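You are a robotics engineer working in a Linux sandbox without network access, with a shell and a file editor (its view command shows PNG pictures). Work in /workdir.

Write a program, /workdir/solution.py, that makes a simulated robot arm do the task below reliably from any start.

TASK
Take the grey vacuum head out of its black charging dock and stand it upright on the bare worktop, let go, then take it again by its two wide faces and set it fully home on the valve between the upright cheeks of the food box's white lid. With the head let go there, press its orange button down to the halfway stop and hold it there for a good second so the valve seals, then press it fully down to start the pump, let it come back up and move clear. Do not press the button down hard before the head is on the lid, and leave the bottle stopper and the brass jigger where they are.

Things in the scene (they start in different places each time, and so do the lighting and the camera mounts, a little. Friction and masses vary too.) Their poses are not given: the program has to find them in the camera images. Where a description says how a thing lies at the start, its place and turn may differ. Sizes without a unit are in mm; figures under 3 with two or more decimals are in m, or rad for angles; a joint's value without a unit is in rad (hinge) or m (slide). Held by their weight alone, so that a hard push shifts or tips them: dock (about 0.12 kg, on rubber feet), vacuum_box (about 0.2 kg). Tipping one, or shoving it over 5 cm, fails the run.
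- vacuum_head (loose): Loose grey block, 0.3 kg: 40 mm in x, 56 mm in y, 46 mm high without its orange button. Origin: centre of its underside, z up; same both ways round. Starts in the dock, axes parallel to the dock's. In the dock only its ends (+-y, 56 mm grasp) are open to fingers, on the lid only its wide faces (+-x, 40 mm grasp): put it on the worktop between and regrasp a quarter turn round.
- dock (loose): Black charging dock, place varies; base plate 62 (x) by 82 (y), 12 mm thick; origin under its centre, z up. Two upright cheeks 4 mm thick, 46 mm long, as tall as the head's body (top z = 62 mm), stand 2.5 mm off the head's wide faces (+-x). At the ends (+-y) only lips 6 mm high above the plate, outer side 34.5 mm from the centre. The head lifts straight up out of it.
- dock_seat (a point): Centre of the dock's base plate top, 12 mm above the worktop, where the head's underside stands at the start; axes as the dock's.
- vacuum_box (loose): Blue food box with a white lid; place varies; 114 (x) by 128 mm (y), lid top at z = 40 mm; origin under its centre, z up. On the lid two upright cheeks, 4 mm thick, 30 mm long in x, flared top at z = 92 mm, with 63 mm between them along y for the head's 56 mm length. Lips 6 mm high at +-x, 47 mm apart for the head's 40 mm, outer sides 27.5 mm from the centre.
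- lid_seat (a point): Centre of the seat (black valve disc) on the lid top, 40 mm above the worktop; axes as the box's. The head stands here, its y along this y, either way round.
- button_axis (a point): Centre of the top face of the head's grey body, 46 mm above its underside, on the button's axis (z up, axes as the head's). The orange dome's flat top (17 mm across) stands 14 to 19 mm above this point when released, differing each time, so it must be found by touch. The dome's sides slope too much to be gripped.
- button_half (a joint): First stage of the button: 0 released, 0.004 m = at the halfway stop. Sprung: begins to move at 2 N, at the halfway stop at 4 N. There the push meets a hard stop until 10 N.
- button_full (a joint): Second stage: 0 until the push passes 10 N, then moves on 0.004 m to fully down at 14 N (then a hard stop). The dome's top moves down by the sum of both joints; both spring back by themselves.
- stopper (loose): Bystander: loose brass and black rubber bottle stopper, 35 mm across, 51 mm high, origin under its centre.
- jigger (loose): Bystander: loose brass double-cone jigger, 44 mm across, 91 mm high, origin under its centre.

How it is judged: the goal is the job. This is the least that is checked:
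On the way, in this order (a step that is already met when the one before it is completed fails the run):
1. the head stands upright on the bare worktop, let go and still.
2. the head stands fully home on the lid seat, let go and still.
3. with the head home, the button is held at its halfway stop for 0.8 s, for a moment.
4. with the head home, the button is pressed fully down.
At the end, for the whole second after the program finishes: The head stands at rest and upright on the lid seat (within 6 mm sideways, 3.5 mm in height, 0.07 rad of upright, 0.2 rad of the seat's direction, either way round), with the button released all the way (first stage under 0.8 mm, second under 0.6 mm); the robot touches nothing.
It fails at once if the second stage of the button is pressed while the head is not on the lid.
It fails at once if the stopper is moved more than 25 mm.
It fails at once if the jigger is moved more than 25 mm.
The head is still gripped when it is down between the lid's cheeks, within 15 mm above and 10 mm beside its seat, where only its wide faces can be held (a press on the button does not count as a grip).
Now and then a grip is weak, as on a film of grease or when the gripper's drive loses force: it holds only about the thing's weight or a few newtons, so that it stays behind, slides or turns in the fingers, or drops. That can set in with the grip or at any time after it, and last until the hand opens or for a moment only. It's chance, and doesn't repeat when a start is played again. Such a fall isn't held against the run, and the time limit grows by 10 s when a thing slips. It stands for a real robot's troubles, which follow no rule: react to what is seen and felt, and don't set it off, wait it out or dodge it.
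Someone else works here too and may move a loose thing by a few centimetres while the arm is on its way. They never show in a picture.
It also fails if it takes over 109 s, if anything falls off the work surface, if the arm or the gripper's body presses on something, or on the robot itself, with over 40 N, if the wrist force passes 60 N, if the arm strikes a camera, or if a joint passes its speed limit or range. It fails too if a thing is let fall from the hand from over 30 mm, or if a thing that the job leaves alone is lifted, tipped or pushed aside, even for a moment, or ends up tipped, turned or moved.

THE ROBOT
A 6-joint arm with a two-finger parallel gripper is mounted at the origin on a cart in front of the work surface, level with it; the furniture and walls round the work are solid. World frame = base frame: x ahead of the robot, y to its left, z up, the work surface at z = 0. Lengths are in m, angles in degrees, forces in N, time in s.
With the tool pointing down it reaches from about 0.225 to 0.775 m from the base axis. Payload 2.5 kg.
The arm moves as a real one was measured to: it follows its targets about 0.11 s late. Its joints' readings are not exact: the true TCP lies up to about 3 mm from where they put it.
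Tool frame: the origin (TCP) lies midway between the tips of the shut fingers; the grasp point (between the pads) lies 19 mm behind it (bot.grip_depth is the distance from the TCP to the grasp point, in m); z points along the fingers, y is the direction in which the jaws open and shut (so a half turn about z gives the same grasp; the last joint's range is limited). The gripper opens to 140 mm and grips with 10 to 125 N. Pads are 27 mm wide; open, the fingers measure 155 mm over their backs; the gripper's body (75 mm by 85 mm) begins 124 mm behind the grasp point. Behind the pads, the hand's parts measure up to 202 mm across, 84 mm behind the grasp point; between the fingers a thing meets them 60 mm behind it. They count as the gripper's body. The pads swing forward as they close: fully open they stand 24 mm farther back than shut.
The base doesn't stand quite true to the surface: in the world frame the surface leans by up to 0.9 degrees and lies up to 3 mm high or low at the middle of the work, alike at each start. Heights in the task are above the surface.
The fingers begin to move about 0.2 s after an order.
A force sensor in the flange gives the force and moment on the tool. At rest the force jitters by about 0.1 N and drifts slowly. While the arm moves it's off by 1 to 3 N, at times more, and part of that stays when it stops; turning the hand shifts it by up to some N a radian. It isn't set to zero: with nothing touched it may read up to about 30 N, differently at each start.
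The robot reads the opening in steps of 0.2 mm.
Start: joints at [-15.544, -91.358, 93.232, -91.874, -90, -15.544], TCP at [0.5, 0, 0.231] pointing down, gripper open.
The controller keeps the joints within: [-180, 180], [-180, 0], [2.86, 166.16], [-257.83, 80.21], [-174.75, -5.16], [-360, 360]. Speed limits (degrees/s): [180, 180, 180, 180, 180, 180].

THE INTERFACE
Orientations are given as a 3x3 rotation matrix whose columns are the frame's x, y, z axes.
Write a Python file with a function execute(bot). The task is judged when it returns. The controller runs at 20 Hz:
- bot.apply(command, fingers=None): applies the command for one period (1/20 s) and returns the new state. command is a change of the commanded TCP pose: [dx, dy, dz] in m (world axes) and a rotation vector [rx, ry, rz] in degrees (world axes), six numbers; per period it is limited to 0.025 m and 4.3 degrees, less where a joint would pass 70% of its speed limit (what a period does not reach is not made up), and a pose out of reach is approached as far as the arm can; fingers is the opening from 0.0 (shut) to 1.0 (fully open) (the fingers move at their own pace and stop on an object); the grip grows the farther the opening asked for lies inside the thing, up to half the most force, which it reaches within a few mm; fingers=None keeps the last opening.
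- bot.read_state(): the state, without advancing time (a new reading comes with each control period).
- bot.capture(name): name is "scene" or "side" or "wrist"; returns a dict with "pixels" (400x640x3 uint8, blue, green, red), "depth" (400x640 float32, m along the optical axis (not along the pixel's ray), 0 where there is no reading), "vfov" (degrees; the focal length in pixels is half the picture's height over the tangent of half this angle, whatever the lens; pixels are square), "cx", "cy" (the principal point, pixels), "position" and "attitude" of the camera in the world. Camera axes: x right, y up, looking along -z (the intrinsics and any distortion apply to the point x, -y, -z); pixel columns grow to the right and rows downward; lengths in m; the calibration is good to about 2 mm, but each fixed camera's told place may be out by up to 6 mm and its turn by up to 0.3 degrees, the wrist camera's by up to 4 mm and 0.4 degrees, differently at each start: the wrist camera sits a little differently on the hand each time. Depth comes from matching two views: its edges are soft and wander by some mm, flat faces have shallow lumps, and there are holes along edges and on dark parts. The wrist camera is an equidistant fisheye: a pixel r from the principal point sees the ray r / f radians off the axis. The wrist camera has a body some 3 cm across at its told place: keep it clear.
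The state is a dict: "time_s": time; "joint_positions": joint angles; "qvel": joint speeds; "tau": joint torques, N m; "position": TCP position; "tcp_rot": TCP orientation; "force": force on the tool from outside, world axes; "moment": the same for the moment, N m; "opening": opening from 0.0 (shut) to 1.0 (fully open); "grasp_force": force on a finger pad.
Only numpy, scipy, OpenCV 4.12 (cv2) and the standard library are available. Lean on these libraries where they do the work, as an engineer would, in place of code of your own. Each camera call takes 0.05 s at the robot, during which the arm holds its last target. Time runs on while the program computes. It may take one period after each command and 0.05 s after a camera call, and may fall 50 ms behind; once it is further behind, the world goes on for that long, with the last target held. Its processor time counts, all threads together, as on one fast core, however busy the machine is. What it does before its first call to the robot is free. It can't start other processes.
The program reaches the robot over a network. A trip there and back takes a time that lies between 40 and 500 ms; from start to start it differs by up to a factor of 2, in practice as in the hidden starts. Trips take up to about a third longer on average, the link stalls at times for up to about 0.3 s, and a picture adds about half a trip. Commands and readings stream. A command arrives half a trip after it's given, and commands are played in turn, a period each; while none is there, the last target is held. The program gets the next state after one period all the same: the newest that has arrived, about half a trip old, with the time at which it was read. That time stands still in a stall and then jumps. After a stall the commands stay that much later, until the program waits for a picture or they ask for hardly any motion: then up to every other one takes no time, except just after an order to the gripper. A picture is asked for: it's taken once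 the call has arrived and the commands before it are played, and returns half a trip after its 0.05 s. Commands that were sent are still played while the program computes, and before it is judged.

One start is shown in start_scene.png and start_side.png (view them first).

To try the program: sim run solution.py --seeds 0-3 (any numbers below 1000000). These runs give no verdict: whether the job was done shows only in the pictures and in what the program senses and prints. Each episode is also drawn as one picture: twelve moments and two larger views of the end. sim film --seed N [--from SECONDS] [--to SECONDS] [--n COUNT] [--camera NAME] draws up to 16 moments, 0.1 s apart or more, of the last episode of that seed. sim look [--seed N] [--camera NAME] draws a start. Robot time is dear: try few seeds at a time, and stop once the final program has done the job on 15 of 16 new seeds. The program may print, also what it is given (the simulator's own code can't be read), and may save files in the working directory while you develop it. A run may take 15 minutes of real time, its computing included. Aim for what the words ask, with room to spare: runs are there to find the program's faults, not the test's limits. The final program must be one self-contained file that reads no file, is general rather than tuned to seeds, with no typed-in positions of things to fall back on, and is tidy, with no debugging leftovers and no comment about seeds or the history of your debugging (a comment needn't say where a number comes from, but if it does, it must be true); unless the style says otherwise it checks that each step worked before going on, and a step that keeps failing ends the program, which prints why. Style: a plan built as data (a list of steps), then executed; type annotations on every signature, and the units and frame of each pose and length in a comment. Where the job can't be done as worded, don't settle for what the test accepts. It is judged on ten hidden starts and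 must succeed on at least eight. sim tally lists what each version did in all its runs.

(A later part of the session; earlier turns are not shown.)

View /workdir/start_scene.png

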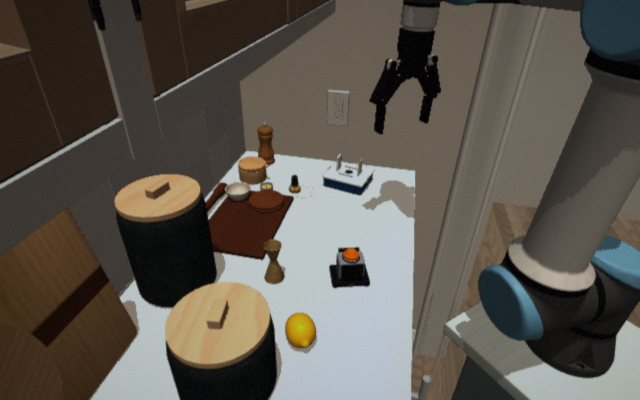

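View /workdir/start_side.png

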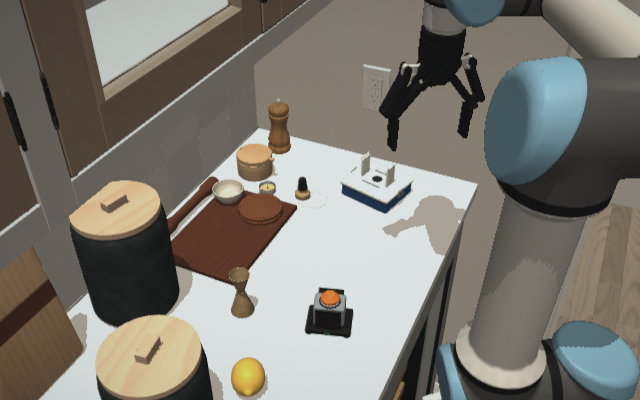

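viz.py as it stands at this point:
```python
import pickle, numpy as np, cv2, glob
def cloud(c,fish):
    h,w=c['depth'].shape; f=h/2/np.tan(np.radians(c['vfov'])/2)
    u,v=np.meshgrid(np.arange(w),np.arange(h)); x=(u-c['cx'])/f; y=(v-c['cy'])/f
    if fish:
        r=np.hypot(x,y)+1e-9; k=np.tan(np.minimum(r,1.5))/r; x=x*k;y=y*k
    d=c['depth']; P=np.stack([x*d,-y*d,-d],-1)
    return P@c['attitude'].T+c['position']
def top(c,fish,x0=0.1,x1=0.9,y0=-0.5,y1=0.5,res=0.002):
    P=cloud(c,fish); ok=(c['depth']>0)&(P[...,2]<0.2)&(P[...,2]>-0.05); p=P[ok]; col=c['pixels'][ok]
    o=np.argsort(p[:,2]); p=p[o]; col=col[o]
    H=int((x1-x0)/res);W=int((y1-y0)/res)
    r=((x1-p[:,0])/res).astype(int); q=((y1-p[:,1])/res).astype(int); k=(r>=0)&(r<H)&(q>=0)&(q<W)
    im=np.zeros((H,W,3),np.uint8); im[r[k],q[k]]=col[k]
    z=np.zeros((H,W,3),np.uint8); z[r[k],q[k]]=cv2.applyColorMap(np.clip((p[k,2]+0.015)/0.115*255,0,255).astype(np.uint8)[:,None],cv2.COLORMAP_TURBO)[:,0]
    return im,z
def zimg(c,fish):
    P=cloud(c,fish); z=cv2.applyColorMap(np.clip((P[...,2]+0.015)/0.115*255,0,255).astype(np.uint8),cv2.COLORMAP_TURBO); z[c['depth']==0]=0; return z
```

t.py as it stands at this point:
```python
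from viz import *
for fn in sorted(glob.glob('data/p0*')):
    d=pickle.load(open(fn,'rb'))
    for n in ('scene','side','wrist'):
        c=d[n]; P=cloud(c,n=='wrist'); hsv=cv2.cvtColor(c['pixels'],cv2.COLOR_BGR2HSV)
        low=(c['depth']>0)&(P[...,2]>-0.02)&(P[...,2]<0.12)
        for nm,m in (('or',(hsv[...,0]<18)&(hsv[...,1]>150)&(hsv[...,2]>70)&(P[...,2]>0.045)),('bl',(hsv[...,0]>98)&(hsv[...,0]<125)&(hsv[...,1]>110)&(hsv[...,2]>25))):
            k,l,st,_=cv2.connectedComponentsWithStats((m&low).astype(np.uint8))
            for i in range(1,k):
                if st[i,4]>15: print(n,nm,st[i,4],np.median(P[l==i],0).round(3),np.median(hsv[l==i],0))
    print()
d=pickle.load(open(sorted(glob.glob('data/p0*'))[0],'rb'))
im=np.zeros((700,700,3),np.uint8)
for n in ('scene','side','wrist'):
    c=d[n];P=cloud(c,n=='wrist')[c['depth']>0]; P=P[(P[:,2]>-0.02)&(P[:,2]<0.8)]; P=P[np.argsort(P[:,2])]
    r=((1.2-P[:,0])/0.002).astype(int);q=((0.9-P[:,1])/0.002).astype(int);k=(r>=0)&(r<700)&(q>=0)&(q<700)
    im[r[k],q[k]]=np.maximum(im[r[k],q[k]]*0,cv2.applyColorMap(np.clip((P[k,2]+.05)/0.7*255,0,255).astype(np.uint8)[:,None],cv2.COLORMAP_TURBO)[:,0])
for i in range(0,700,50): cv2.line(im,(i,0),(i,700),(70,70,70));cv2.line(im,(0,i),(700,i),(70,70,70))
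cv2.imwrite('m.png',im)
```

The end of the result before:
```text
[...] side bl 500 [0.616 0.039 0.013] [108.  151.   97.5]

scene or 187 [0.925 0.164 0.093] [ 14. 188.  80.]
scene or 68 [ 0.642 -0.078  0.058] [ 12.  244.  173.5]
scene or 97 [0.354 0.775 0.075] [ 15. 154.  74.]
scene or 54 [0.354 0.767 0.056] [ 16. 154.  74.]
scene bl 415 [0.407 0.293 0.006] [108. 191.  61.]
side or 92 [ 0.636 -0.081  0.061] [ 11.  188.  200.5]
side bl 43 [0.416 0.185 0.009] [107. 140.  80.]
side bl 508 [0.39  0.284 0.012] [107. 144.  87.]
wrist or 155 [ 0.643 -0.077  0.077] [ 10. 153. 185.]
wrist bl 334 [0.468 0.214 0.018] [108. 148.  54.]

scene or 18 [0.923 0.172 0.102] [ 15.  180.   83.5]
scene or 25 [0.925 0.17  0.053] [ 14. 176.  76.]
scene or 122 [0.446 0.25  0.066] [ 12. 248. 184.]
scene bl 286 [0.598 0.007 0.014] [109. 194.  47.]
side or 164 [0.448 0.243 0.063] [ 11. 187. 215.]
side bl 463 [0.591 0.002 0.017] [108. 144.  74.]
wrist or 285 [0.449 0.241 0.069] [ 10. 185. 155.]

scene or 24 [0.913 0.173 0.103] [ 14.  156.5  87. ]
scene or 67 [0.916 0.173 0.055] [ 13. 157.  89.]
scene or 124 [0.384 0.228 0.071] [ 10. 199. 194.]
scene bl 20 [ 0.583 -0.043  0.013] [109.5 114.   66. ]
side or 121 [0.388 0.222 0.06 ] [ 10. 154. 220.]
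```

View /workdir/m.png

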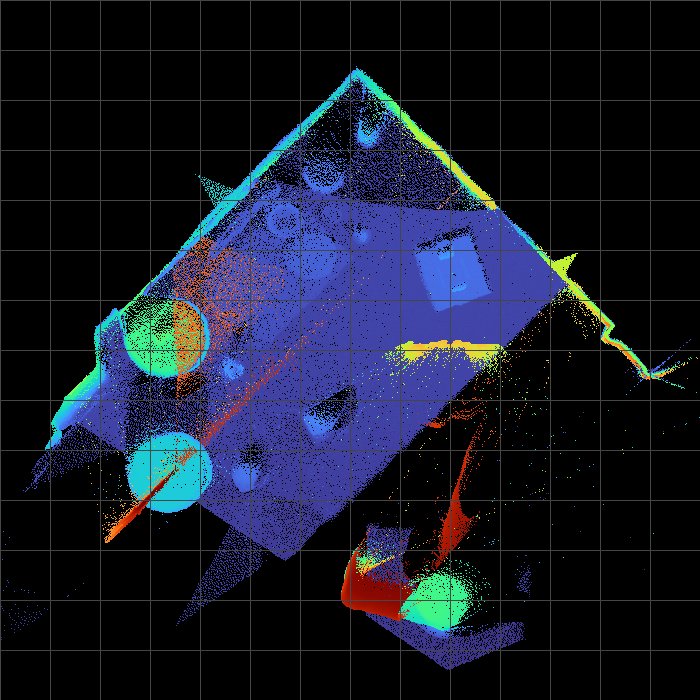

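```bash
cd /workdir; cat > t.py <<'E'
from viz import *
d=pickle.load(open(sorted(glob.glob('data/p0*'))[0],'rb'))
c=d['scene'];P=cloud(c,0)[c['depth']>0]
s=(P[:,0]+P[:,1])/2**.5; t=(P[:,1]-P[:,0])/2**.5
for z in np.arange(.36,.72,.02):
    k=(abs(P[:,2]-z)<.01)&(s>.48)&(t>-.5)&(t<.3)
    if k.sum(): print(round(z,2),k.sum(),(np.percentile(s[k],[1,10,50])*2**.5).round(3))
E
python3 t.py
cat > probe1.py <<'E'
import pickle, numpy as np, time, cv2
from scipy.spatial.transform import Rotation as Ro
def cloud(c,fish):
    h,w=c['depth'].shape; f=h/2/np.tan(np.radians(c['vfov'])/2)
    u,v=np.meshgrid(np.arange(w),np.arange(h)); x=(u-c['cx'])/f; y=(v-c['cy'])/f
    d=c['depth']; P=np.stack([x*d,-y*d,-d],-1)
    return P@c['attitude'].T+c['position']
def execute(bot):
    s=bot.read_state(); cur=[s['position'].copy(),0.0]; log=[]; caps=[]
    def move(p,yaw,f=None):
        p=np.array(p); d=p-cur[0]; dy=yaw-cur[1]; n=int(max(np.linalg.norm(d)/.012,abs(dy)/3.8)*1.57)+4
        u=np.diff(.5-.5*np.cos(np.linspace(0,np.pi,n+1)))
        for k in u: log.append(bot.apply([*(d*k),0,0,dy*k],f))
        cur[0]=p;cur[1]=yaw
        for i in range(6): log.append(bot.apply([0]*6))
    def cap(tag):
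        c=bot.capture('wrist'); st=bot.read_state(); caps.append((tag,c,st,cur[0].copy(),cur[1])); print(tag,st['time_s'],(st['position']-cur[0]).round(4),st['force'].round(1))
    c=bot.capture('side'); c2=bot.capture('scene'); P=cloud(c,0); hsv=cv2.cvtColor(c['pixels'],cv2.COLOR_BGR2HSV)
    r=np.hypot(P[...,0],P[...,1]); low=(c['depth']>0)&(r>.25)&(r<.8)&(P[...,2]>-.015)&(P[...,2]<.1)
    def big(m):
        k,l,st,_=cv2.connectedComponentsWithStats((m&low).astype(np.uint8)); return l==1+np.argmax(st[1:,4])
    head=np.median(P[big((hsv[...,0]<14)&(hsv[...,1]>120)&(hsv[...,2]>140)&(P[...,2]>.045))],0)
    bl=np.median(P[big((hsv[...,0]>98)&(hsv[...,0]<125)&(hsv[...,1]>60))],0)
    box=P[low&(np.linalg.norm(P-bl,axis=-1)<.15)&(abs(P[...,2]-.036)<.01)&(hsv[...,1]<50)&(hsv[...,2]>120)].mean(0)
    print(head,bl,box)
    cap('start')
    move([*head[:2],.125],0,.55); cap('h0')
    move([*head[:2],.125],90); cap('h90')
    move([*head[:2],.105],180); cap('h180')
    move([*head[:2],.14],180)
    move([*box[:2],.14],90); cap('b90')
    move([*box[:2],.12],0,0.0); cap('b0')
    pickle.dump(dict(caps=caps,log=log,side=c,scene=c2,head=head,box=box),open(f'data/p1_{int(head[0]*1000)}.pkl','wb'))
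E
sim run probe1.py --seeds 4-5;  sim run probe1.py --seeds 1; ls data
```

```text
0.36 11 [0.976 0.978 0.99 ]
0.38 14 [0.937 0.938 0.956]
0.4 11 [0.895 0.896 0.907]
0.42 12 [0.858 0.865 0.877]
0.44 115 [0.815 0.816 0.829]
0.46 2465 [0.799 0.801 0.803]
0.48 4074 [0.799 0.801 0.802]
0.5 3929 [0.799 0.8   0.802]
0.52 4170 [0.798 0.799 0.801]
0.54 4018 [0.797 0.799 0.8  ]
0.56 3111 [0.793 0.796 0.8  ]
0.58 700 [0.793 0.797 0.8  ]
seed 4: ran (16.91 s, 0.07 s of it while the program computed)
  peaks (forces smoothed over 0.04 s; joint_speed as a share of its limit): {'wrist_N': 0.97, 'joint_speed': 0.38}
  printed:
    [0.38934246 0.22154537 0.05794469] [ 0.60913232 -0.03512238  0.00687507] [ 0.64691048 -0.06605489  0.03144784]
    start 0.8417 [ 0. -0.  0.] [-11.3  -1.1  -3.3]
    h0 3.425 [ 0. -0.  0.] [-10.8  -1.3  -3. ]
    h90 6.1 [ 0.  0. -0.] [-4.  -2.  -3.5]
    h180 8.7667 [ 0. -0.  0.] [-2.8  5.  -3.4]
    b90 12.7833 [ 0. -0.  0.] [-4.1 -1.6 -3.4]
    b0 15.4667 [ 0. -0. -0.] [-10.8  -1.2  -3.1]
seed 5: ran (16.97 s)
  peaks (forces smoothed over 0.04 s; joint_speed as a share of its limit): {'wrist_N': 1.62, 'joint_speed': 0.38}
  printed:
    [0.38450701 0.22341212 0.06460978] [ 0.63456263 -0.0038033   0.0134444 ] [ 0.65881452 -0.03081536  0.03742717]
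    start 1.025 [-0. -0. -0.] [  2.2 -11.   -2.2]
    h0 3.5833 [0. 0. 0.] [  1.8 -11.5  -2.5]
    h90 6.2417 [-0.  0. -0.] [ -0.  -16.3  -1.9]
    h180 8.9167 [-0. -0.  0.] [  4.9 -18.8  -1.6]
    b90 12.85 [-0.  0. -0.] [ -0.7 -16.2  -1.9]
    b0 15.5833 [-0. -0.  0.] [  1.6 -11.1  -2. ]
seed 4 drawn, picture: /workdir/pics/film_6_4.png
seed 5 drawn, picture: /workdir/pics/film_6_5.png
2 run
seed 1: ran (16.39 s, 0.07 s of it while the program computed)
  peaks (forces smoothed over 0.04 s; joint_speed as a share of its limit): {'wrist_N': 1.27, 'joint_speed': 0.39}
  printed:
    [ 0.63615304 -0.08286844  0.06189289] [0.39405906 0.27877372 0.01086878] [0.42690805 0.25728576 0.03385259]
    start 0.775 [0. 0. 0.] [ 1.2 -9.2 -4.3]
    h0 2.8417 [-0. -0. -0.] [ 0.8 -8.2 -4.3]
    h90 5.4667 [-0.  0. -0.] [ 2.6  1.5 -3.2]
    h180 8.15 [ 0.  0. -0.] [-6.3  1.8 -3.1]
    b90 12.2917 [-0. -0. -0.] [ 3.4  0.  -3.7]
    b0 14.9333 [ 0. -0.  0.] [ 1.5 -8.2 -3.7]
seed 1 drawn, picture: /workdir/pics/film_7_1.png
1 run
p0_1799217427474506992.pkl
p0_1799217427611260727.pkl
p0_1799217427627457626.pkl
p0_1799217428306139715.pkl
p1_384.pkl
p1_389.pkl
p1_636.pkl
```

```bash
cd /workdir; cat > t.py <<'E'
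from viz import *
d=pickle.load(open('data/p1_389.pkl','rb'))
cv2.imwrite('m.png',np.vstack([np.hstack([c['pixels'],zimg(c,1)]) for t,c,*_ in d['caps'] if t in('h0','h180','b90','b0')]))
rows=[]
for fn in sorted(glob.glob('data/p1*')):
    d=pickle.load(open(fn,'rb'))
    for z in (0,1):
        rows.append(np.hstack([cv2.resize((zimg(c,1) if z else c['pixels'])[80:240,190:350],None,fx=2.5,fy=2.5,interpolation=cv2.INTER_CUBIC) for t,c,*_ in d['caps'] if t in('h0','h90','h180','b0')]))
cv2.imwrite('m2.png',np.vstack([rows[i] for i in (0,1,2,4)]))
E
python3 t.py
```

View /workdir/m.png

View /workdir/m2.png

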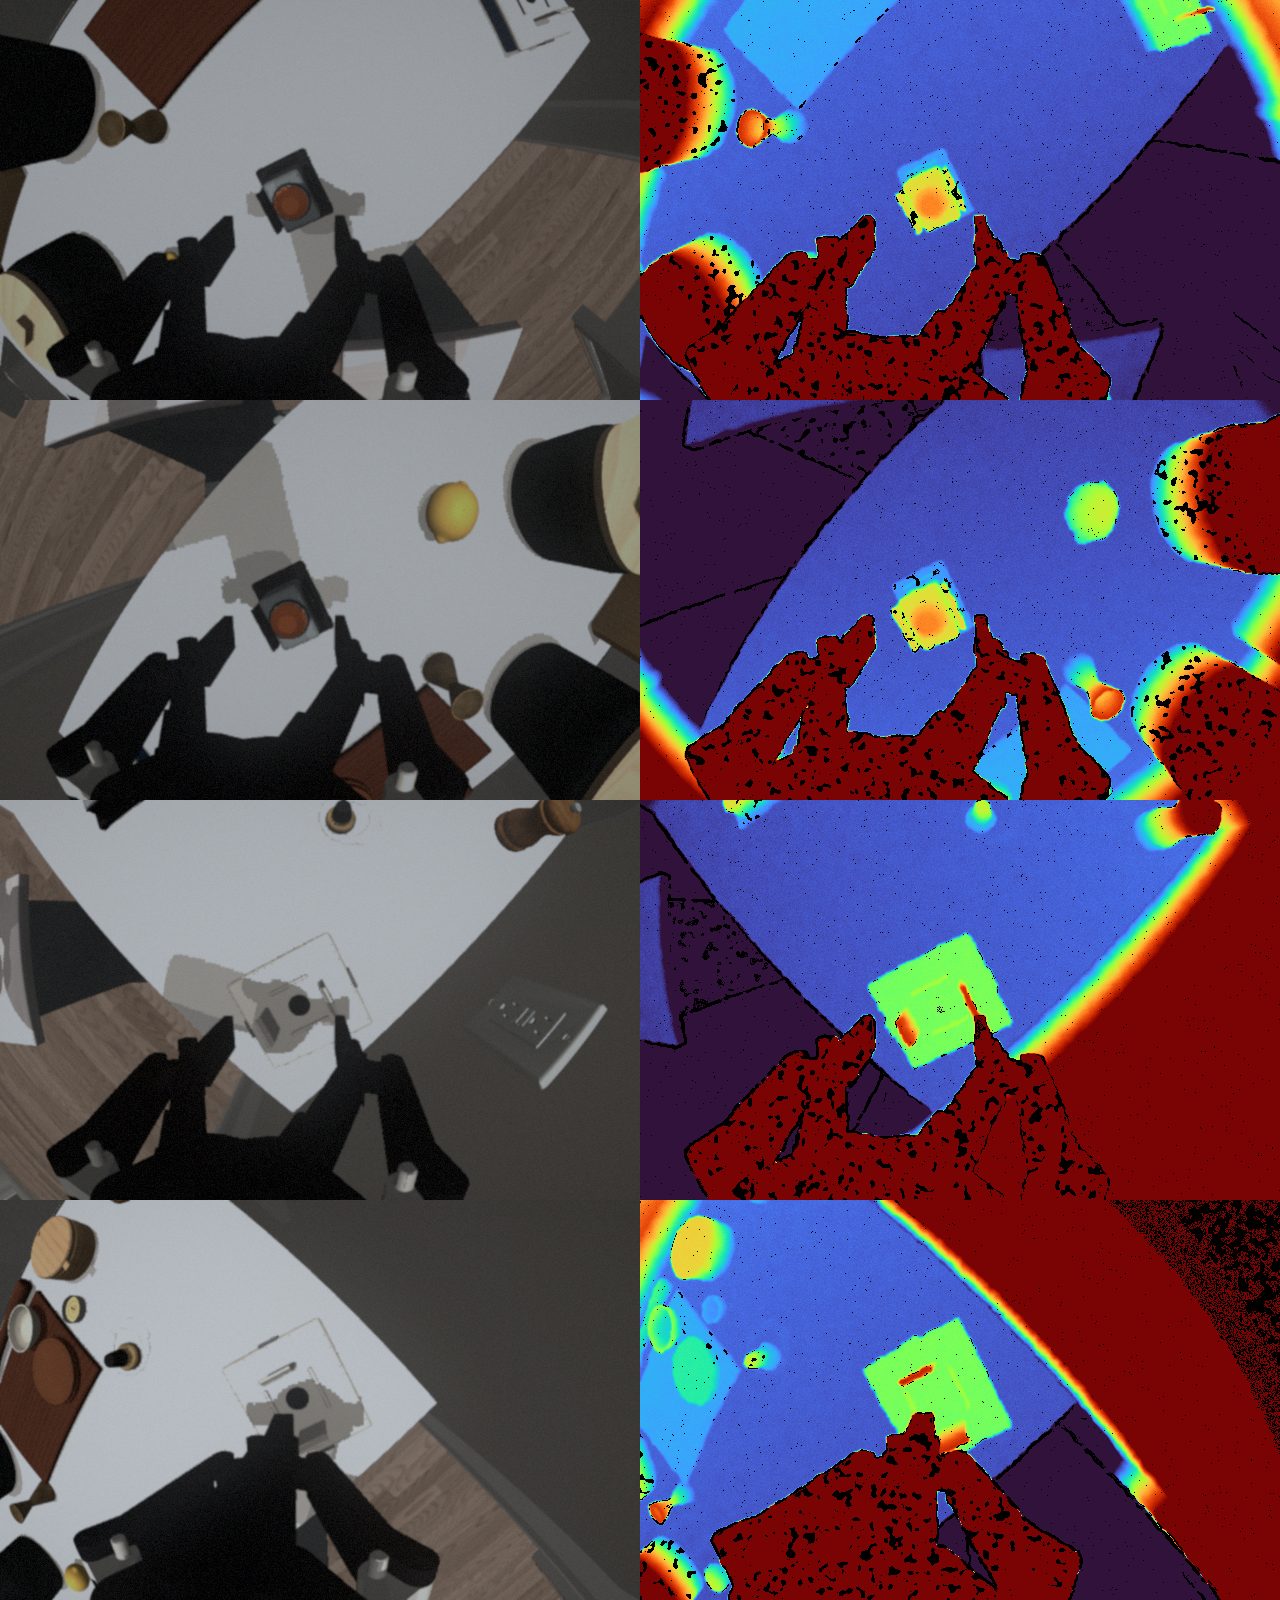

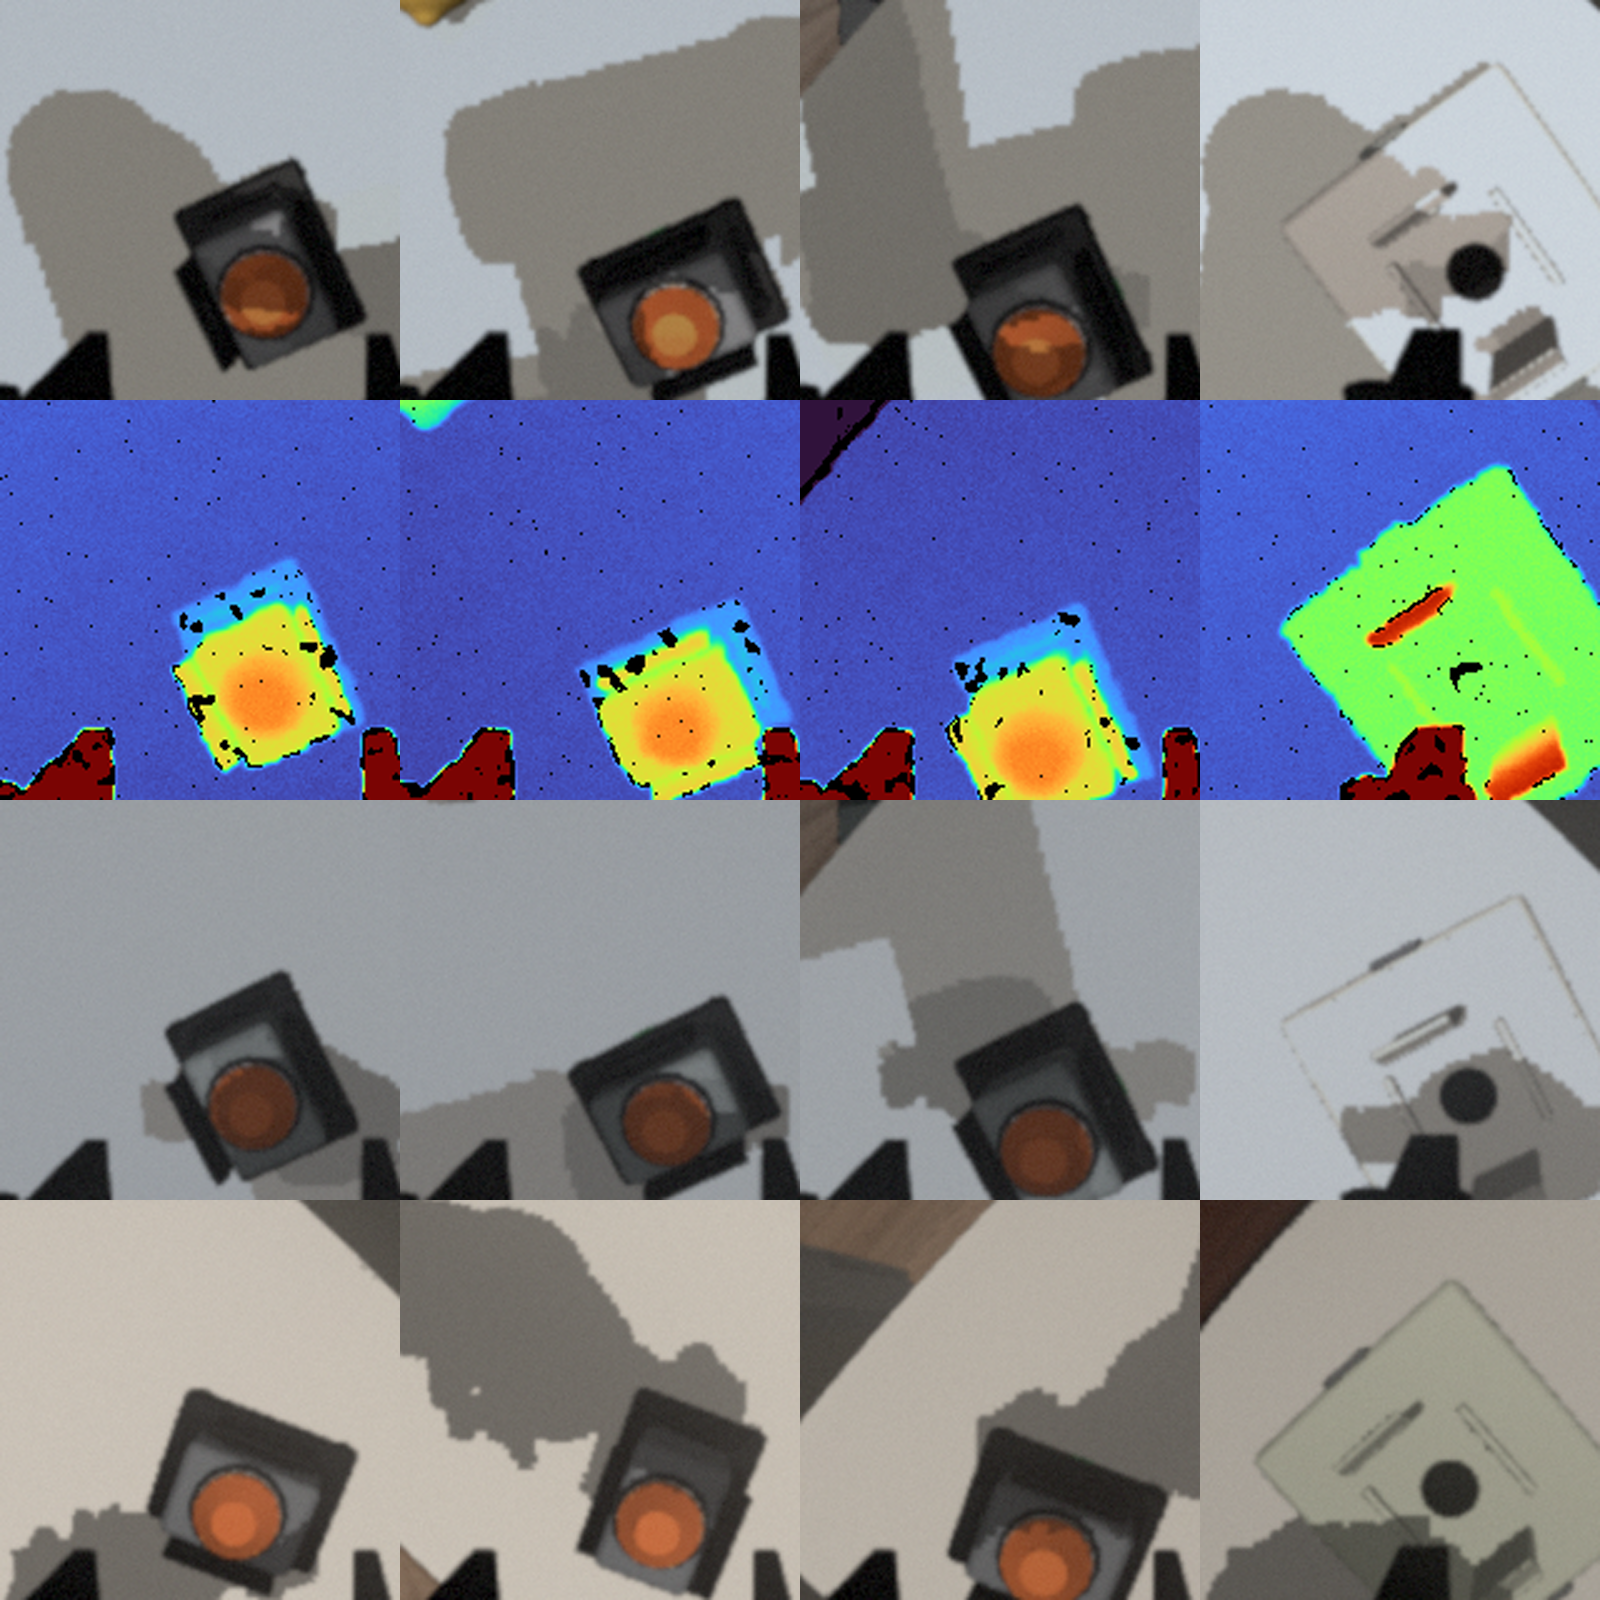

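```bash
cd /workdir; cat > t.py <<'E'
from viz import *
np.set_printoptions(suppress=True,linewidth=150)
for fn in sorted(glob.glob('data/p1*')):
    d=pickle.load(open(fn,'rb')); print(fn)
    for t,c,st,p,yaw in d['caps']:
        P=cloud(c,1); ok=(c['depth']>0)&(abs(P[...,2])<.012)&(np.linalg.norm(P[...,:2]-p[:2],axis=-1)<.2)
        Q=P[ok]; k=np.ones(len(Q),bool)
        for th in (.005,.003,.002,.0015,.0015):
            A=np.c_[Q[:,:2]-[.5,.1],np.ones(len(Q))]; co=np.linalg.lstsq(A[k],Q[k,2],rcond=None)[0]; r=Q[:,2]-A@co; k=abs(r)<th
        h=P[...,2]-(P[...,:2]-[.5,.1])@co[:2]-co[2]
        print(t,np.degrees(co[:2]).round(2),(co[2]*1e3).round(1),r[k].std().round(5),k.mean().round(2))
        if t in('h0','h180'):
            hsv=cv2.cvtColor(c['pixels'],cv2.COLOR_BGR2HSV); m=(hsv[...,0]<18)&(hsv[...,1]>110)&(h>.055)&(h<.085)&(c['depth']>0)&(np.linalg.norm(P[...,:2]-p[:2],axis=-1)<.05)
            top=P[m&(h>np.percentile(h[m],95)-.001)].mean(0); rr=np.linalg.norm(P[...,:2]-top[:2],axis=-1)
            print('   ',top.round(4),[ (round(np.median(h[(abs(rr-x/1e3)<.0005)&(c['depth']>0)])*1e3-58,1), round(m[(abs(rr-x/1e3)<.0005)].mean(),1)) for x in range(6,23,2)].__repr__().replace('np.float64',''))
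            print('   hsv',np.percentile(hsv[m],[2,50,98],axis=0).tolist())
        if t=='b0': print('  lid',np.median(h[(abs(h-.04)<.004)&(np.linalg.norm(P[...,:2]-p[:2],axis=-1)<.05)]))
    L=d['log']; 
    print([round(s['opening'],3) for s in L[:40:2]], L[-1]['opening'],L[-1]['grasp_force'])
    print(np.diff([s['time_s'] for s in L[:40]]).round(2))
E
python3 t.py
```

```text
data/p1_384.pkl
start [0.62 0.2 ] -5.2 0.00071 0.9
h0 [0.67 0.24] -4.0 0.00067 0.91
    [0.3957 0.2186 0.0703] [((231.6), (0.1)), ((231.7), (0.2)), ((233.1), (0.3)), ((238.4), (0.1)), ((237.0), (0.1)), ((238.5), (0.1)), ((235.6), (0.0)), ((229.5), (0.0)), ((224.2), (0.0))]
   hsv [[7.0, 123.0, 53.0], [10.0, 188.0, 99.0], [14.0, 210.0, 170.0]]
h90 [0.62 0.28] -4.2 0.00067 0.91
h180 [0.57 0.23] -4.1 0.00066 0.91
    [0.3891 0.2197 0.0704] [((17.0), (0.9)), ((16.5), (0.9)), ((14.9), (1.0)), ((12.2), (1.0)), ((10.3), (0.9)), ((6.7), (0.5)), ((204.0), (0.0)), ((216.8), (0.0)), ((207.7), (0.0))]
   hsv [[8.0, 121.86, 45.72], [10.0, 188.0, 109.0], [14.0, 209.0, 169.27999999999997]]
b90 [0.59 0.25] -4.8 0.00068 0.91
b0 [0.62 0.21] -4.9 0.00068 0.9
  lid 0.040562387842228854
[1.0, 1.0, 1.0, 1.0, 0.87, 0.766, 0.602, 0.55, 0.55, 0.55, 0.55, 0.55, 0.55, 0.55, 0.55, 0.55, 0.55, 0.55, 0.55, 0.55] 0.0 0.0
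[0.05 0.05 0.05 0.05 0.07 0.04 0.04 0.07 0.02 0.04 0.07 0.02 0.05 0.08 0.05 0.04 0.06 0.05 0.03 0.08 0.02 0.05 0.07 0.03 0.03 0.   0.15 0.05 0.04
 0.07 0.04 0.05 0.05 0.05 0.04 0.05 0.07 0.02 0.05]
data/p1_389.pkl
start [0.48 0.29] -4.1 0.00071 0.89
h0 [0.52 0.34] -4.1 0.00067 0.91
    [0.3964 0.2215 0.0711] [((231.0), (0.1)), ((232.5), (0.1)), ((228.5), (0.2)), ((224.0), (0.3)), ((228.0), (0.3)), ((239.3), (0.1)), ((237.1), (0.0)), ((237.2), (0.0)), ((232.3), (0.0))]
   hsv [[7.0, 115.0, 68.0], [9.0, 152.0, 84.0], [11.0, 169.0, 107.81999999999994]]
h90 [0.52 0.15] -3.7 0.00067 0.9
h180 [0.71 0.14] -3.4 0.00067 0.91
    [0.3939 0.2198 0.0709] [((17.3), (1.0)), ((16.6), (0.9)), ((15.0), (0.9)), ((12.7), (0.9)), ((10.3), (0.9)), ((201.9), (0.1)), ((215.5), (0.0)), ((200.0), (0.0)), ((176.5), (0.0))]
   hsv [[7.0, 119.0, 69.0], [9.0, 155.0, 84.0], [11.0, 173.0, 100.0]]
b90 [0.47 0.1 ] -4.5 0.00068 0.91
b0 [0.48 0.3 ] -3.9 0.00068 0.9
  lid 0.0403667058367498
[1.0, 1.0, 1.0, 1.0, 0.914, 0.721, 0.557, 0.55, 0.55, 0.55, 0.55, 0.55, 0.55, 0.55, 0.55, 0.55, 0.55, 0.55, 0.55, 0.55] 0.0 0.0
[0.05 0.04 0.05 0.06 0.05 0.   0.05 0.08 0.   0.11 0.04 0.06 0.04 0.03 0.08 0.05 0.04 0.05 0.06 0.03 0.07 0.03 0.02 0.08 0.05 0.05 0.06 0.05 0.02
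 0.08 0.02 0.05 0.02 0.05 0.09 0.05 0.05 0.06 0.02]
data/p1_636.pkl
start [0.52 0.3 ] 1.1 0.00072 0.89
h0 [0.5  0.29] 0.8 0.00067 0.91
    [ 0.6412 -0.0778  0.0775] [((225.9), (0.1)), ((223.6), (0.2)), ((218.2), (0.3)), ((217.6), (0.3)), ((231.2), (0.3)), ((231.3), (0.1)), ((230.2), (0.0)), ((224.7), (0.0)), ((219.7), (0.0))]
   hsv [[9.0, 125.0, 95.02], [10.0, 170.0, 164.0], [11.0, 178.0, 196.0]]
h90 [0.46 0.11] 0.4 0.00067 0.92
h180 [0.64 0.08] -0.3 0.00067 0.92
    [ 0.6429 -0.0828  0.0775] [((18.1), (1.0)), ((17.8), (0.9)), ((15.8), (0.9)), ((13.3), (0.9)), ((11.2), (0.9)), ((196.4), (0.1)), ((205.3), (0.0)), ((203.4), (0.0)), ((194.2), (0.0))]
   hsv [[9.0, 124.0, 85.0], [10.0, 174.0, 138.0], [11.0, 182.0, 182.0]]
b90 [0.52 0.17] 1.3 0.00068 0.91
b0 [0.56 0.36] 0.7 0.00067 0.92
  lid 0.04019284994545427
[1.0, 1.0, 1.0, 0.994, 0.825, 0.677, 0.553, 0.55, 0.55, 0.55, 0.55, 0.55, 0.55, 0.55, 0.55, 0.55, 0.55, 0.55, 0.55, 0.55] 0.0 0.0
[0.04 0.03 0.08 0.05 0.03 0.07 0.04 0.06 0.05 0.03 0.05 0.04 0.05 0.07 0.05 0.04 0.05 0.06 0.06 0.05 0.03 0.03 0.03 0.05 0.09 0.06 0.04 0.05 0.06
 0.05 0.05 0.05 0.04 0.05 0.36 0.06 0.04 0.04 0.05]
```

```bash
cd /workdir; cat > solution.py <<'E'
"""Move the vacuum head from its dock to the food box's lid and start the pump.

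Lengths are in m, forces in N, times in s and angles in rad unless marked otherwise.
Points and poses are in the world frame unless marked otherwise. A "height" is measured
from the worktop along its normal. The pose of the head is that of its underside's centre.
"""
from __future__ import annotations

from dataclasses import dataclass
from typing import Any, Callable

import cv2
import numpy as np
from scipy.optimize import least_squares
from scipy.spatial.transform import Rotation

Array = np.ndarray
X, Y, Z = 0, 1, 2

# The things (m, each in its own frame).
HEAD_SIZE = np.array([0.040, 0.056, 0.046])
DOME_RISE = 0.019           # the dome's top above the head's body, at most
DOME_CONE = 0.010           # the dome's top above its widest circle
DOME_RADIUS = 0.0165        # of that circle
DOCK_PLATE = np.array([0.062, 0.082])
DOCK_SEAT = 0.012           # height
DOCK_TOP = 0.062            # height
LID_SIZE = np.array([0.114, 0.128])
LID_SEAT = 0.040            # height
LID_TOP = 0.092             # height of the cheeks' tops
LID_CHEEK = 0.0335          # the cheeks' distance from the seat along y
LIP = 0.006                 # the lips' tops above the seat
BUTTON_STAGE = 0.004        # travel of each stage

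# The robot.
PERIOD = 0.05               # s
FULL_OPENING = 0.140        # m
REACH = (0.25, 0.78)        # m from the base axis
TRAVEL_SPEED = 0.30         # m/s, peak
CARRY_SPEED = 0.20          # m/s, peak
TURN_SPEED = np.radians(78)  # rad/s, peak

# The way of working.
TIP_HEIGHT = 0.016          # m, fingertips above the head's underside in a grasp
JAW_GAP = 0.011             # m, between each open pad and the head
SQUEEZE = 0.002             # m, the opening asked for lies this far inside the head
HOVER_GAP = 0.010           # m, fingertips above the dome while looking
CARRY_GAP = 0.020           # m, the carried head's underside above the cheeks
SPOT_ROOM = 0.075           # m, radius of bare worktop wanted for the regrasp
BUMP_FORCE = 6.0            # N, an unplanned touch
REST_FORCE = 4.5            # N, the head's weight is on its support
HALF_FORCE = 7.0            # N, midway between the halfway stop (4) and the second stage (10)
FULL_FORCE = 17.0           # N, past the second stage's end (14)
ATTEMPTS = 4                # per step


class Setback(Exception):
    """A step did not work; the message says why."""


# ---------------------------------------------------------------- geometry

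@dataclass(frozen=True)
class Pose:
    """A frame: origin p (m) and axes as the columns of R, both in the parent frame."""
    p: Array
    R: Array

    def __matmul__(self, other: Pose) -> Pose:
        return Pose(self.p + self.R @ other.p, self.R @ other.R)

    def inverse(self) -> Pose:
        return Pose(-self.R.T @ self.p, self.R.T)

    def local(self, points: Array) -> Array:
        """Points of the parent frame (m) in this frame."""
        return (points - self.p) @ self.R

    def shifted(self, offset: Array) -> Pose:
        """This frame moved by an offset (m, parent frame)."""
        return Pose(self.p + offset, self.R)


def unit(v: Array) -> Array:
    return v / np.linalg.norm(v)


def angle_between(a: Array, b: Array) -> float:
    return float(np.arccos(np.clip(unit(a) @ unit(b), -1.0, 1.0)))


def axes_from(z: Array, y: Array) -> Array:
    """Right-handed axes with this z, and a y as near to the given one as can be."""
    x = unit(np.cross(y, z))
    return np.column_stack([x, np.cross(unit(z), x), unit(z)])


def turn(vector: Array) -> Array:
    """The rotation matrix of a rotation vector (rad)."""
    return Rotation.from_rotvec(vector).as_matrix()


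def yawed(pose: Pose, angle: float) -> Pose:
    """The frame turned about its own z."""
    return Pose(pose.p, pose.R @ turn(np.array([0.0, 0.0, angle])))


def fit_plane(points: Array, plane: Pose, bands: tuple[float, ...]) -> Pose:
    """Refine a plane (a frame's xy) on the points within ever narrower bands (m) of it."""
    for band in bands:
        near = points[np.abs(plane.local(points)[:, Z]) < band].astype(float)
        if len(near) < 30:
            raise Setback("a flat face is not where it should be in the picture")
        normal = np.linalg.eigh(np.cov(near.T))[1][:, 0]
        normal *= np.sign(normal @ plane.R[:, Z])
        origin = plane.p + normal * (normal @ (near.mean(axis=0) - plane.p))
        plane = Pose(origin, axes_from(normal, plane.R[:, Y]))
    return plane


def fit_rectangle(plane: Pose, points: Array, inside: Array, size: Array, pinned: bool) -> Pose:
    """The rectangle (size in m) in a plane that best parts the inside points from the rest.

    The search starts at the plane's origin; if pinned, only the turn is sought.
    """
    stride = max(1, len(points) // 2500)
    xy, label = plane.local(points[::stride])[:, :2], np.where(inside[::stride], 1.0, -1.0)

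    def misfit(q: Array, blur: float) -> Array:  # q: turn (rad), x, y (m, plane frame)
        c, s = np.cos(q[0]), np.sin(q[0])
        own = (xy if pinned else xy - q[1:]) @ np.array([[c, -s], [s, c]])
        return np.tanh((size / 2 - np.abs(own)).min(axis=1) / blur) - label

    starts = [np.array([a, 0.0, 0.0]) for a in np.radians(np.arange(0, 180, 6))]
    best = min(starts, key=lambda q: np.sum(misfit(q, 0.004) ** 2))
    fits = []
    for q in (best, best + [np.pi / 2, 0.0, 0.0]):
        for blur in (0.006, 0.0015):
            fit = least_squares(misfit, q, args=(blur,), x_scale=[1.0, 0.05, 0.05], max_nfev=12)
            q = fit.x
        fits.append(fit)
    q = min(fits, key=lambda f: f.cost).x
    return yawed(plane if pinned else plane.shifted(plane.R[:, :2] @ q[1:]), q[0])


# ---------------------------------------------------------------- seeing

@dataclass
class View:
    """One picture as a cloud: arrays of rows x columns (x 3)."""
    eye: Array          # m, the camera's place
    rays: Array         # the step in the world for each m of depth
    points: Array       # m
    valid: Array        # has a depth reading
    hsv: Array
    table: Pose         # its xy plane is the worktop
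    height: Array       # m above the worktop

    def on_plane(self, mask: Array, plane: Pose) -> Array:
        """Where the rays of the masked pixels meet a plane (m)."""
        rays, normal = self.rays[mask], plane.R[:, Z]
        return self.eye + rays * ((plane.p - self.eye) @ normal / (rays @ normal))[:, None]

    def around(self, centre: Array, radius: float) -> Array:
        """Mask of the readings within a horizontal radius (m) of a point."""
        dx, dy = (self.points[..., i] - np.float32(centre[i]) for i in (X, Y))
        return self.valid & (dx * dx + dy * dy < radius ** 2)

    def level(self, point: Array, height: float) -> Pose:
        """The level frame at a height (m) straight above or below a point."""
        rise = height - self.table.local(point)[Z]
        return Pose(point + rise * self.table.R[:, Z], self.table.R)


class Cameras:
    """Turns pictures into views, allowing for the wrist camera's mounting error."""

    def __init__(self, bot: Any) -> None:
        self.bot = bot
        self.lenses: dict[str, Array] = {}
        self.mount_shift = np.zeros(3)      # m, tool frame
        self.mount_turn = np.zeros(3)       # rad, tool frame

    def view(self, name: str, tool: Pose) -> View:
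        shot = self.bot.capture(name)
        eye, attitude = shot["position"], shot["attitude"]
        if name == "wrist":
            eye = eye + tool.R @ self.mount_shift
            attitude = turn(tool.R @ self.mount_turn) @ attitude
        if name not in self.lenses:
            self.lenses[name] = self._lens(shot, fisheye=name == "wrist")
        rays = cv2.transform(self.lenses[name], attitude)
        points = rays * shot["depth"][..., None] + eye.astype(np.float32)
        valid = shot["depth"] > 0
        table = self._worktop(points[::4, ::4][valid[::4, ::4]], tool.p)
        normal = table.R[:, Z]
        height = cv2.transform(points, np.append(normal, -normal @ table.p)[None])
        hsv = cv2.cvtColor(shot["pixels"], cv2.COLOR_BGR2HSV)
        return View(eye, rays, points, valid, hsv, table, height)

    @staticmethod
    def _lens(shot: dict[str, Any], fisheye: bool) -> Array:
        """Each pixel's ray in the camera frame, scaled to unit depth."""
        rows, columns = shot["depth"].shape
        focal = rows / 2 / np.tan(np.radians(shot["vfov"]) / 2)
        x, y = np.meshgrid((np.arange(columns) - shot["cx"]) / focal,
                           (np.arange(rows) - shot["cy"]) / focal)
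        off_axis = np.maximum(np.hypot(x, y), 1e-9)
        stretch = np.tan(off_axis) / off_axis if fisheye else 1.0
        return np.dstack([x * stretch, -y * stretch, -np.ones_like(x)]).astype(np.float32)

    @staticmethod
    def _worktop(points: Array, centre: Array) -> Pose:
        """The worktop's plane within 0.25 m of a point."""
        points = points[(np.abs(points[:, Z]) < 0.025)
                        & (np.linalg.norm(points[:, :2] - centre[:2], axis=1) < 0.25)]
        if len(points) < 100:
            raise Setback("the worktop is not in the picture")
        guess = Pose(np.append(centre[:2], np.median(points[:, Z])), np.eye(3))
        return fit_plane(points, guess, (0.006, 0.004, 0.003, 0.002))


def blobs(mask: Array, least: int) -> list[Array]:
    """The mask's connected parts of at least so many pixels, largest first."""
    _, labels, stats, _ = cv2.connectedComponentsWithStats(mask.astype(np.uint8))
    order = 1 + np.argsort(-stats[1:, cv2.CC_STAT_AREA])
    return [labels == i for i in order[:12] if stats[i, cv2.CC_STAT_AREA] >= least]


def grown(mask: Array, pixels: int) -> Array:
    return cv2.dilate(mask.astype(np.uint8), np.ones((2 * pixels + 1,) * 2, np.uint8)) > 0


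def in_reach(point: Array) -> bool:
    return bool(REACH[0] < np.hypot(point[X], point[Y]) < REACH[1])


def find_dome(view: View, least: int) -> Array:
    """Mask of the button: the most vivid small orange patch on the work."""
    orange = cv2.inRange(view.hsv, (5, 105, 35), (15, 255, 255)) > 0
    orange &= ~view.valid | ((view.height > 0.004) & (view.height < 0.20))
    found = []
    for patch in blobs(orange, least):
        points = view.points[patch & view.valid]
        if len(points) < least / 2:
            continue
        centre = np.median(points, axis=0)
        spread = np.percentile(np.linalg.norm(points - centre, axis=1), 70)
        hue, saturation, value = np.median(view.hsv[patch], axis=0)
        if in_reach(centre) and 0.006 < spread < 0.022 and 7 <= hue <= 13:
            found.append((saturation * value * np.sqrt(len(points)), patch))
    if not found:
        raise Setback("the head's button is not in the picture")
    return max(found, key=lambda item: item[0])[1]


def spot_head(view: View) -> Array:
    """Rough place of the button (m), from afar."""
    return np.median(view.points[find_dome(view, 25) & view.valid], axis=0).astype(float)


def spot_box(view: View) -> Array:
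    """Rough place of the lid (m), from afar: a pale, level face beside a blue wall."""
    blue = cv2.inRange(view.hsv, (98, 65, 20), (125, 255, 255)) > 0
    pale = (view.hsv[..., 1] < 60) & (np.abs(view.height - LID_SEAT) < 0.010)
    for wall in blobs(blue & view.valid & (np.abs(view.height - 0.02) < 0.03), 30):
        centre = np.median(view.points[wall], axis=0)
        lids = blobs(pale & view.around(centre, 0.15), 250)
        if lids and in_reach(centre):
            return view.points[lids[0]].mean(axis=0).astype(float)
    raise Setback("the box is not in the picture")


@dataclass(frozen=True)
class Head:
    pose: Pose
    dome: float     # m, the dome's top above the body
    height: float   # m, of the underside's centre
    tilt: float     # rad from upright

    def stands_at(self, height: float) -> bool:
        """Whether it is upright on a support of this height (m)."""
        return abs(self.height - height) < 0.0025 and self.tilt < np.radians(4)


def top_face(view: View, dome: Array) -> Pose:
    """The plane of the body's top face: the one below the dome with most points on it."""
    centre = np.median(view.points[dome & view.valid], axis=0).astype(float)
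    points = view.points[view.around(centre, 0.038) & ~grown(dome, 3)].astype(float)
    points = points[np.linalg.norm(points - centre, axis=1) < 0.038]
    if len(points) < 100:
        raise Setback("the head's body is hidden")
    a, b, c = points[np.random.default_rng(0).integers(len(points), size=(3, 400))]
    normals = np.cross(b - a, c - a)
    normals /= np.linalg.norm(normals, axis=1, keepdims=True) + 1e-12
    normals *= np.sign(np.sum(normals * (view.eye - a), axis=1))[:, None]
    rise = np.sum(normals * (centre - a), axis=1)
    offsets = (points[::3] - centre) @ normals.T + rise
    votes = np.sum(np.abs(offsets) < 0.001, axis=0) * ((rise > 0.007) & (rise < 0.021))
    best = int(np.argmax(votes))
    if votes[best] < 40:
        raise Setback("the head's top face is not in the picture")
    plane = Pose(centre - rise[best] * normals[best], axes_from(normals[best], b[best] - a[best]))
    return fit_plane(points, plane, (0.0015, 0.0012, 0.0012))


def measure_head(view: View) -> Head:
    """The head's pose from a wrist view nearby."""
    dome = find_dome(view, 150)
    face = top_face(view, dome)
    up = face.R[:, Z]
    rise = float(np.percentile(face.local(view.points[dome & view.valid])[:, Z], 85))
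    rim = view.on_plane(dome, face.shifted((rise - DOME_CONE) * up))
    centre, radius = cv2.minEnclosingCircle(face.local(rim)[:, :2].astype(np.float32))
    if abs(radius - DOME_RADIUS) > 0.004:
        raise Setback("the head's button is partly hidden")
    face = face.shifted(face.R[:, :2] @ centre)
    base = face.p - HEAD_SIZE[Z] * up
    height, tilt = float(view.table.local(base)[Z]), angle_between(up, view.table.R[:, Z])
    if abs(height - DOCK_SEAT) < 0.003 and tilt < np.radians(5):
        # The dock's cheeks blur the body's outline, but its plate lies the same way.
        near = view.around(base, 0.075) & (view.height < DOCK_TOP + 0.004)
        outline = fit_rectangle(view.level(base, 0.0), view.points[near],
                                view.height[near] > DOCK_SEAT / 2, DOCK_PLATE, pinned=True)
    else:
        near = view.around(face.p, 0.07)
        above = face.local(view.points[near])[:, Z]
        points = view.on_plane(near, face)
        keep = (above < 0.003) & (np.linalg.norm(points - face.p, axis=1) < 0.042)
        outline = fit_rectangle(face, points[keep], above[keep] > -0.006, HEAD_SIZE[:2], pinned=True)
    return Head(Pose(base, axes_from(up, outline.R[:, Y])), rise, height, tilt)


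def measure_seat(view: View, hidden: Array, guess: Array) -> Pose:
    """The lid seat's pose from a wrist view near a guess (m); hidden masks the hand."""
    clear = view.around(guess, 0.18) & ~hidden
    lids = blobs(clear & (np.abs(view.height - LID_SEAT) < 0.004) & (view.hsv[..., 1] < 90), 2000)
    if not lids:
        raise Setback("the lid is not in the picture")
    outline = view.points[lids[0]]
    centre = cv2.minAreaRect(outline[:, :2].copy())[0]
    plane = view.level(np.append(centre, outline[0, Z]), LID_SEAT)
    near = clear & view.around(plane.p, 0.14) & (view.height < LID_SEAT + 0.008)
    near &= grown(lids[0], 14)
    seat = fit_rectangle(plane, view.on_plane(near, plane), view.height[near] > 0.75 * LID_SEAT,
                         LID_SIZE, pinned=False)
    tall = seat.local(view.points[clear & (np.abs(view.height - LID_TOP + 0.012) < 0.014)])
    on_cheek = (np.abs(tall[:, X]) < 0.017) & (np.abs(np.abs(tall[:, Y]) - LID_CHEEK) < 0.007)
    if on_cheek.sum() < 30:
        raise Setback("the lid's cheeks do not match its outline")
    return seat
E
cat > t.py <<'E'
from viz import *
import solution as S, time
np.set_printoptions(suppress=True,linewidth=150,precision=4)
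class B:
    def capture(s,n): return s.c
for fn in sorted(glob.glob('data/p0*'))+sorted(glob.glob('data/p1*')):
    d=pickle.load(open(fn,'rb')); b=B(); C=S.Cameras(b)
    for n in('side','scene'):
        b.c=d[n]; v=C.view(n,S.Pose(np.array([.5,0,.23]),np.eye(3)))
        for f in (S.spot_head,S.spot_box):
            try: print(n,f(v),end=' ')
            except S.Setback as e: print(e,end=' ')
    print()
    for t,c,st,p,yaw in d.get('caps',[])[1:]:
        b.c=c; T=S.Pose(p,st['tcp_rot']); t0=time.process_time(); v=C.view('wrist',T); t1=time.process_time()
        if t[0]=='h':
            h=S.measure_head(v); print(' ',t,h.pose.p,np.degrees(np.arctan2(h.pose.R[1,0],h.pose.R[0,0])%np.pi).round(1),np.array([h.dome,h.height,np.degrees(h.tilt)]),end='')
        else:
            L=T.local(v.points); hid=S.grown(v.valid&(L[...,2]<.004)&(abs(L[...,0])<.05)&(abs(L[...,1])<.11),4)
            s=S.measure_seat(v,hid,p)
            m=S.blobs(v.around(s.p,.02)&~hid&(v.hsv[...,2]<45)|(~v.valid&S.grown(v.around(s.p,.008),4)),50)[0]
            q=s.local(v.on_plane(m,s))[:,:2].astype(np.float32); cc,r=cv2.minEnclosingCircle(q)
            print(' ',t,s.p,np.degrees(np.arctan2(s.R[1,0],s.R[0,0])%np.pi).round(1),'valve-lid (tool)',T.R.T@s.R[:,:2]@cc,round(r,4),end='')
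        print('  t',round(t1-t0,3),round(time.process_time()-t1,3))
E
OMP_NUM_THREADS=1 python3 t.py
```

```text
side [0.3587 0.2597 0.0632] side [0.65   0.0107 0.0358] scene [0.3506 0.2604 0.0595] scene [0.6418 0.0096 0.0315] 
side [ 0.6392 -0.0808  0.06  ] side [0.4263 0.2574 0.0338] scene [ 0.6415 -0.0781  0.056 ] scene [0.4339 0.2613 0.0312] 
side [0.4487 0.2429 0.0626] side [ 0.6285 -0.0219  0.0386] scene [0.446  0.2499 0.0651] scene [ 0.6299 -0.0124  0.0401] 
side [0.39   0.2217 0.0585] side [ 0.6352 -0.065   0.0301] scene [0.3851 0.2281 0.0703] scene [ 0.6386 -0.0562  0.0413] 
side [0.3869 0.2218 0.0651] side [ 0.658  -0.0301  0.0373] scene [0.3899 0.2248 0.0662] scene [ 0.6654 -0.0267  0.0396] 
  h0 [0.3964 0.22   0.008 ] 113.9 [0.016  0.0127 0.9199]  t 0.076 0.071
  h90 [0.394  0.2218 0.0079] 113.7 [0.0154 0.0127 0.0745]  t 0.01 0.075
  h180 [0.3907 0.2195 0.0079] 113.1 [0.0162 0.0126 0.3558]  t 0.01 0.068
  b90 [ 0.6736 -0.0352  0.0364] 125.3 valve-lid (tool) [-0.0004 -0.0002  0.    ] 0.0103  t 0.01 0.122
  b0 [ 0.6765 -0.0389  0.0365] 125.0 valve-lid (tool) [-0.0007 -0.0002  0.    ] 0.011  t 0.009 0.243
side [0.3904 0.2205 0.0573] side [ 0.6396 -0.0665  0.0288] scene [0.3852 0.228  0.0697] scene [ 0.6388 -0.0561  0.041 ] 
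  h0 [0.3967 0.2222 0.0079] 115.6 [0.0167 0.0123 0.3174]  t 0.019 0.089
  h90 [0.3961 0.2207 0.008 ] 116.6 [0.0167 0.0124 1.3803]  t 0.01 0.078
  h180 [0.3952 0.2204 0.0079] 116.0 [0.0168 0.0122 0.3095]  t 0.011 0.077
  b90 [ 0.6528 -0.0703  0.0365] 116.6 valve-lid (tool) [-0.0011 -0.0001  0.    ] 0.0107  t 0.011 0.09
  b0 [ 0.654  -0.0712  0.0365] 116.8 valve-lid (tool) [-0.0001 -0.0003 -0.    ] 0.0106  t 0.01 0.193
side [ 0.6374 -0.083   0.0611] side [0.4266 0.2566 0.0336] scene [ 0.6425 -0.078   0.0562] scene [0.4334 0.2612 0.0315] 
  h0 [ 0.6406 -0.0759  0.0135] 159.1 [0.0176 0.0123 0.5471]  t 0.017 0.071
  h90 [ 0.6382 -0.0814  0.0135] 156.5 [0.0175 0.0124 1.1901]  t 0.01 0.066
  h180 [ 0.6451 -0.0833  0.0132] 159.2 [0.0178 0.0122 0.3683]  t 0.01 0.07
  b90 [0.4366 0.2552 0.0412] 130.0 valve-lid (tool) [-0.1973 -0.0525  0.001 ] 0.02  t 0.01 0.087
  b0 [0.4377 0.2598 0.0411] 129.5 valve-lid (tool) [-0.0001  0.0001  0.    ] 0.0099  t 0.01 0.092
```

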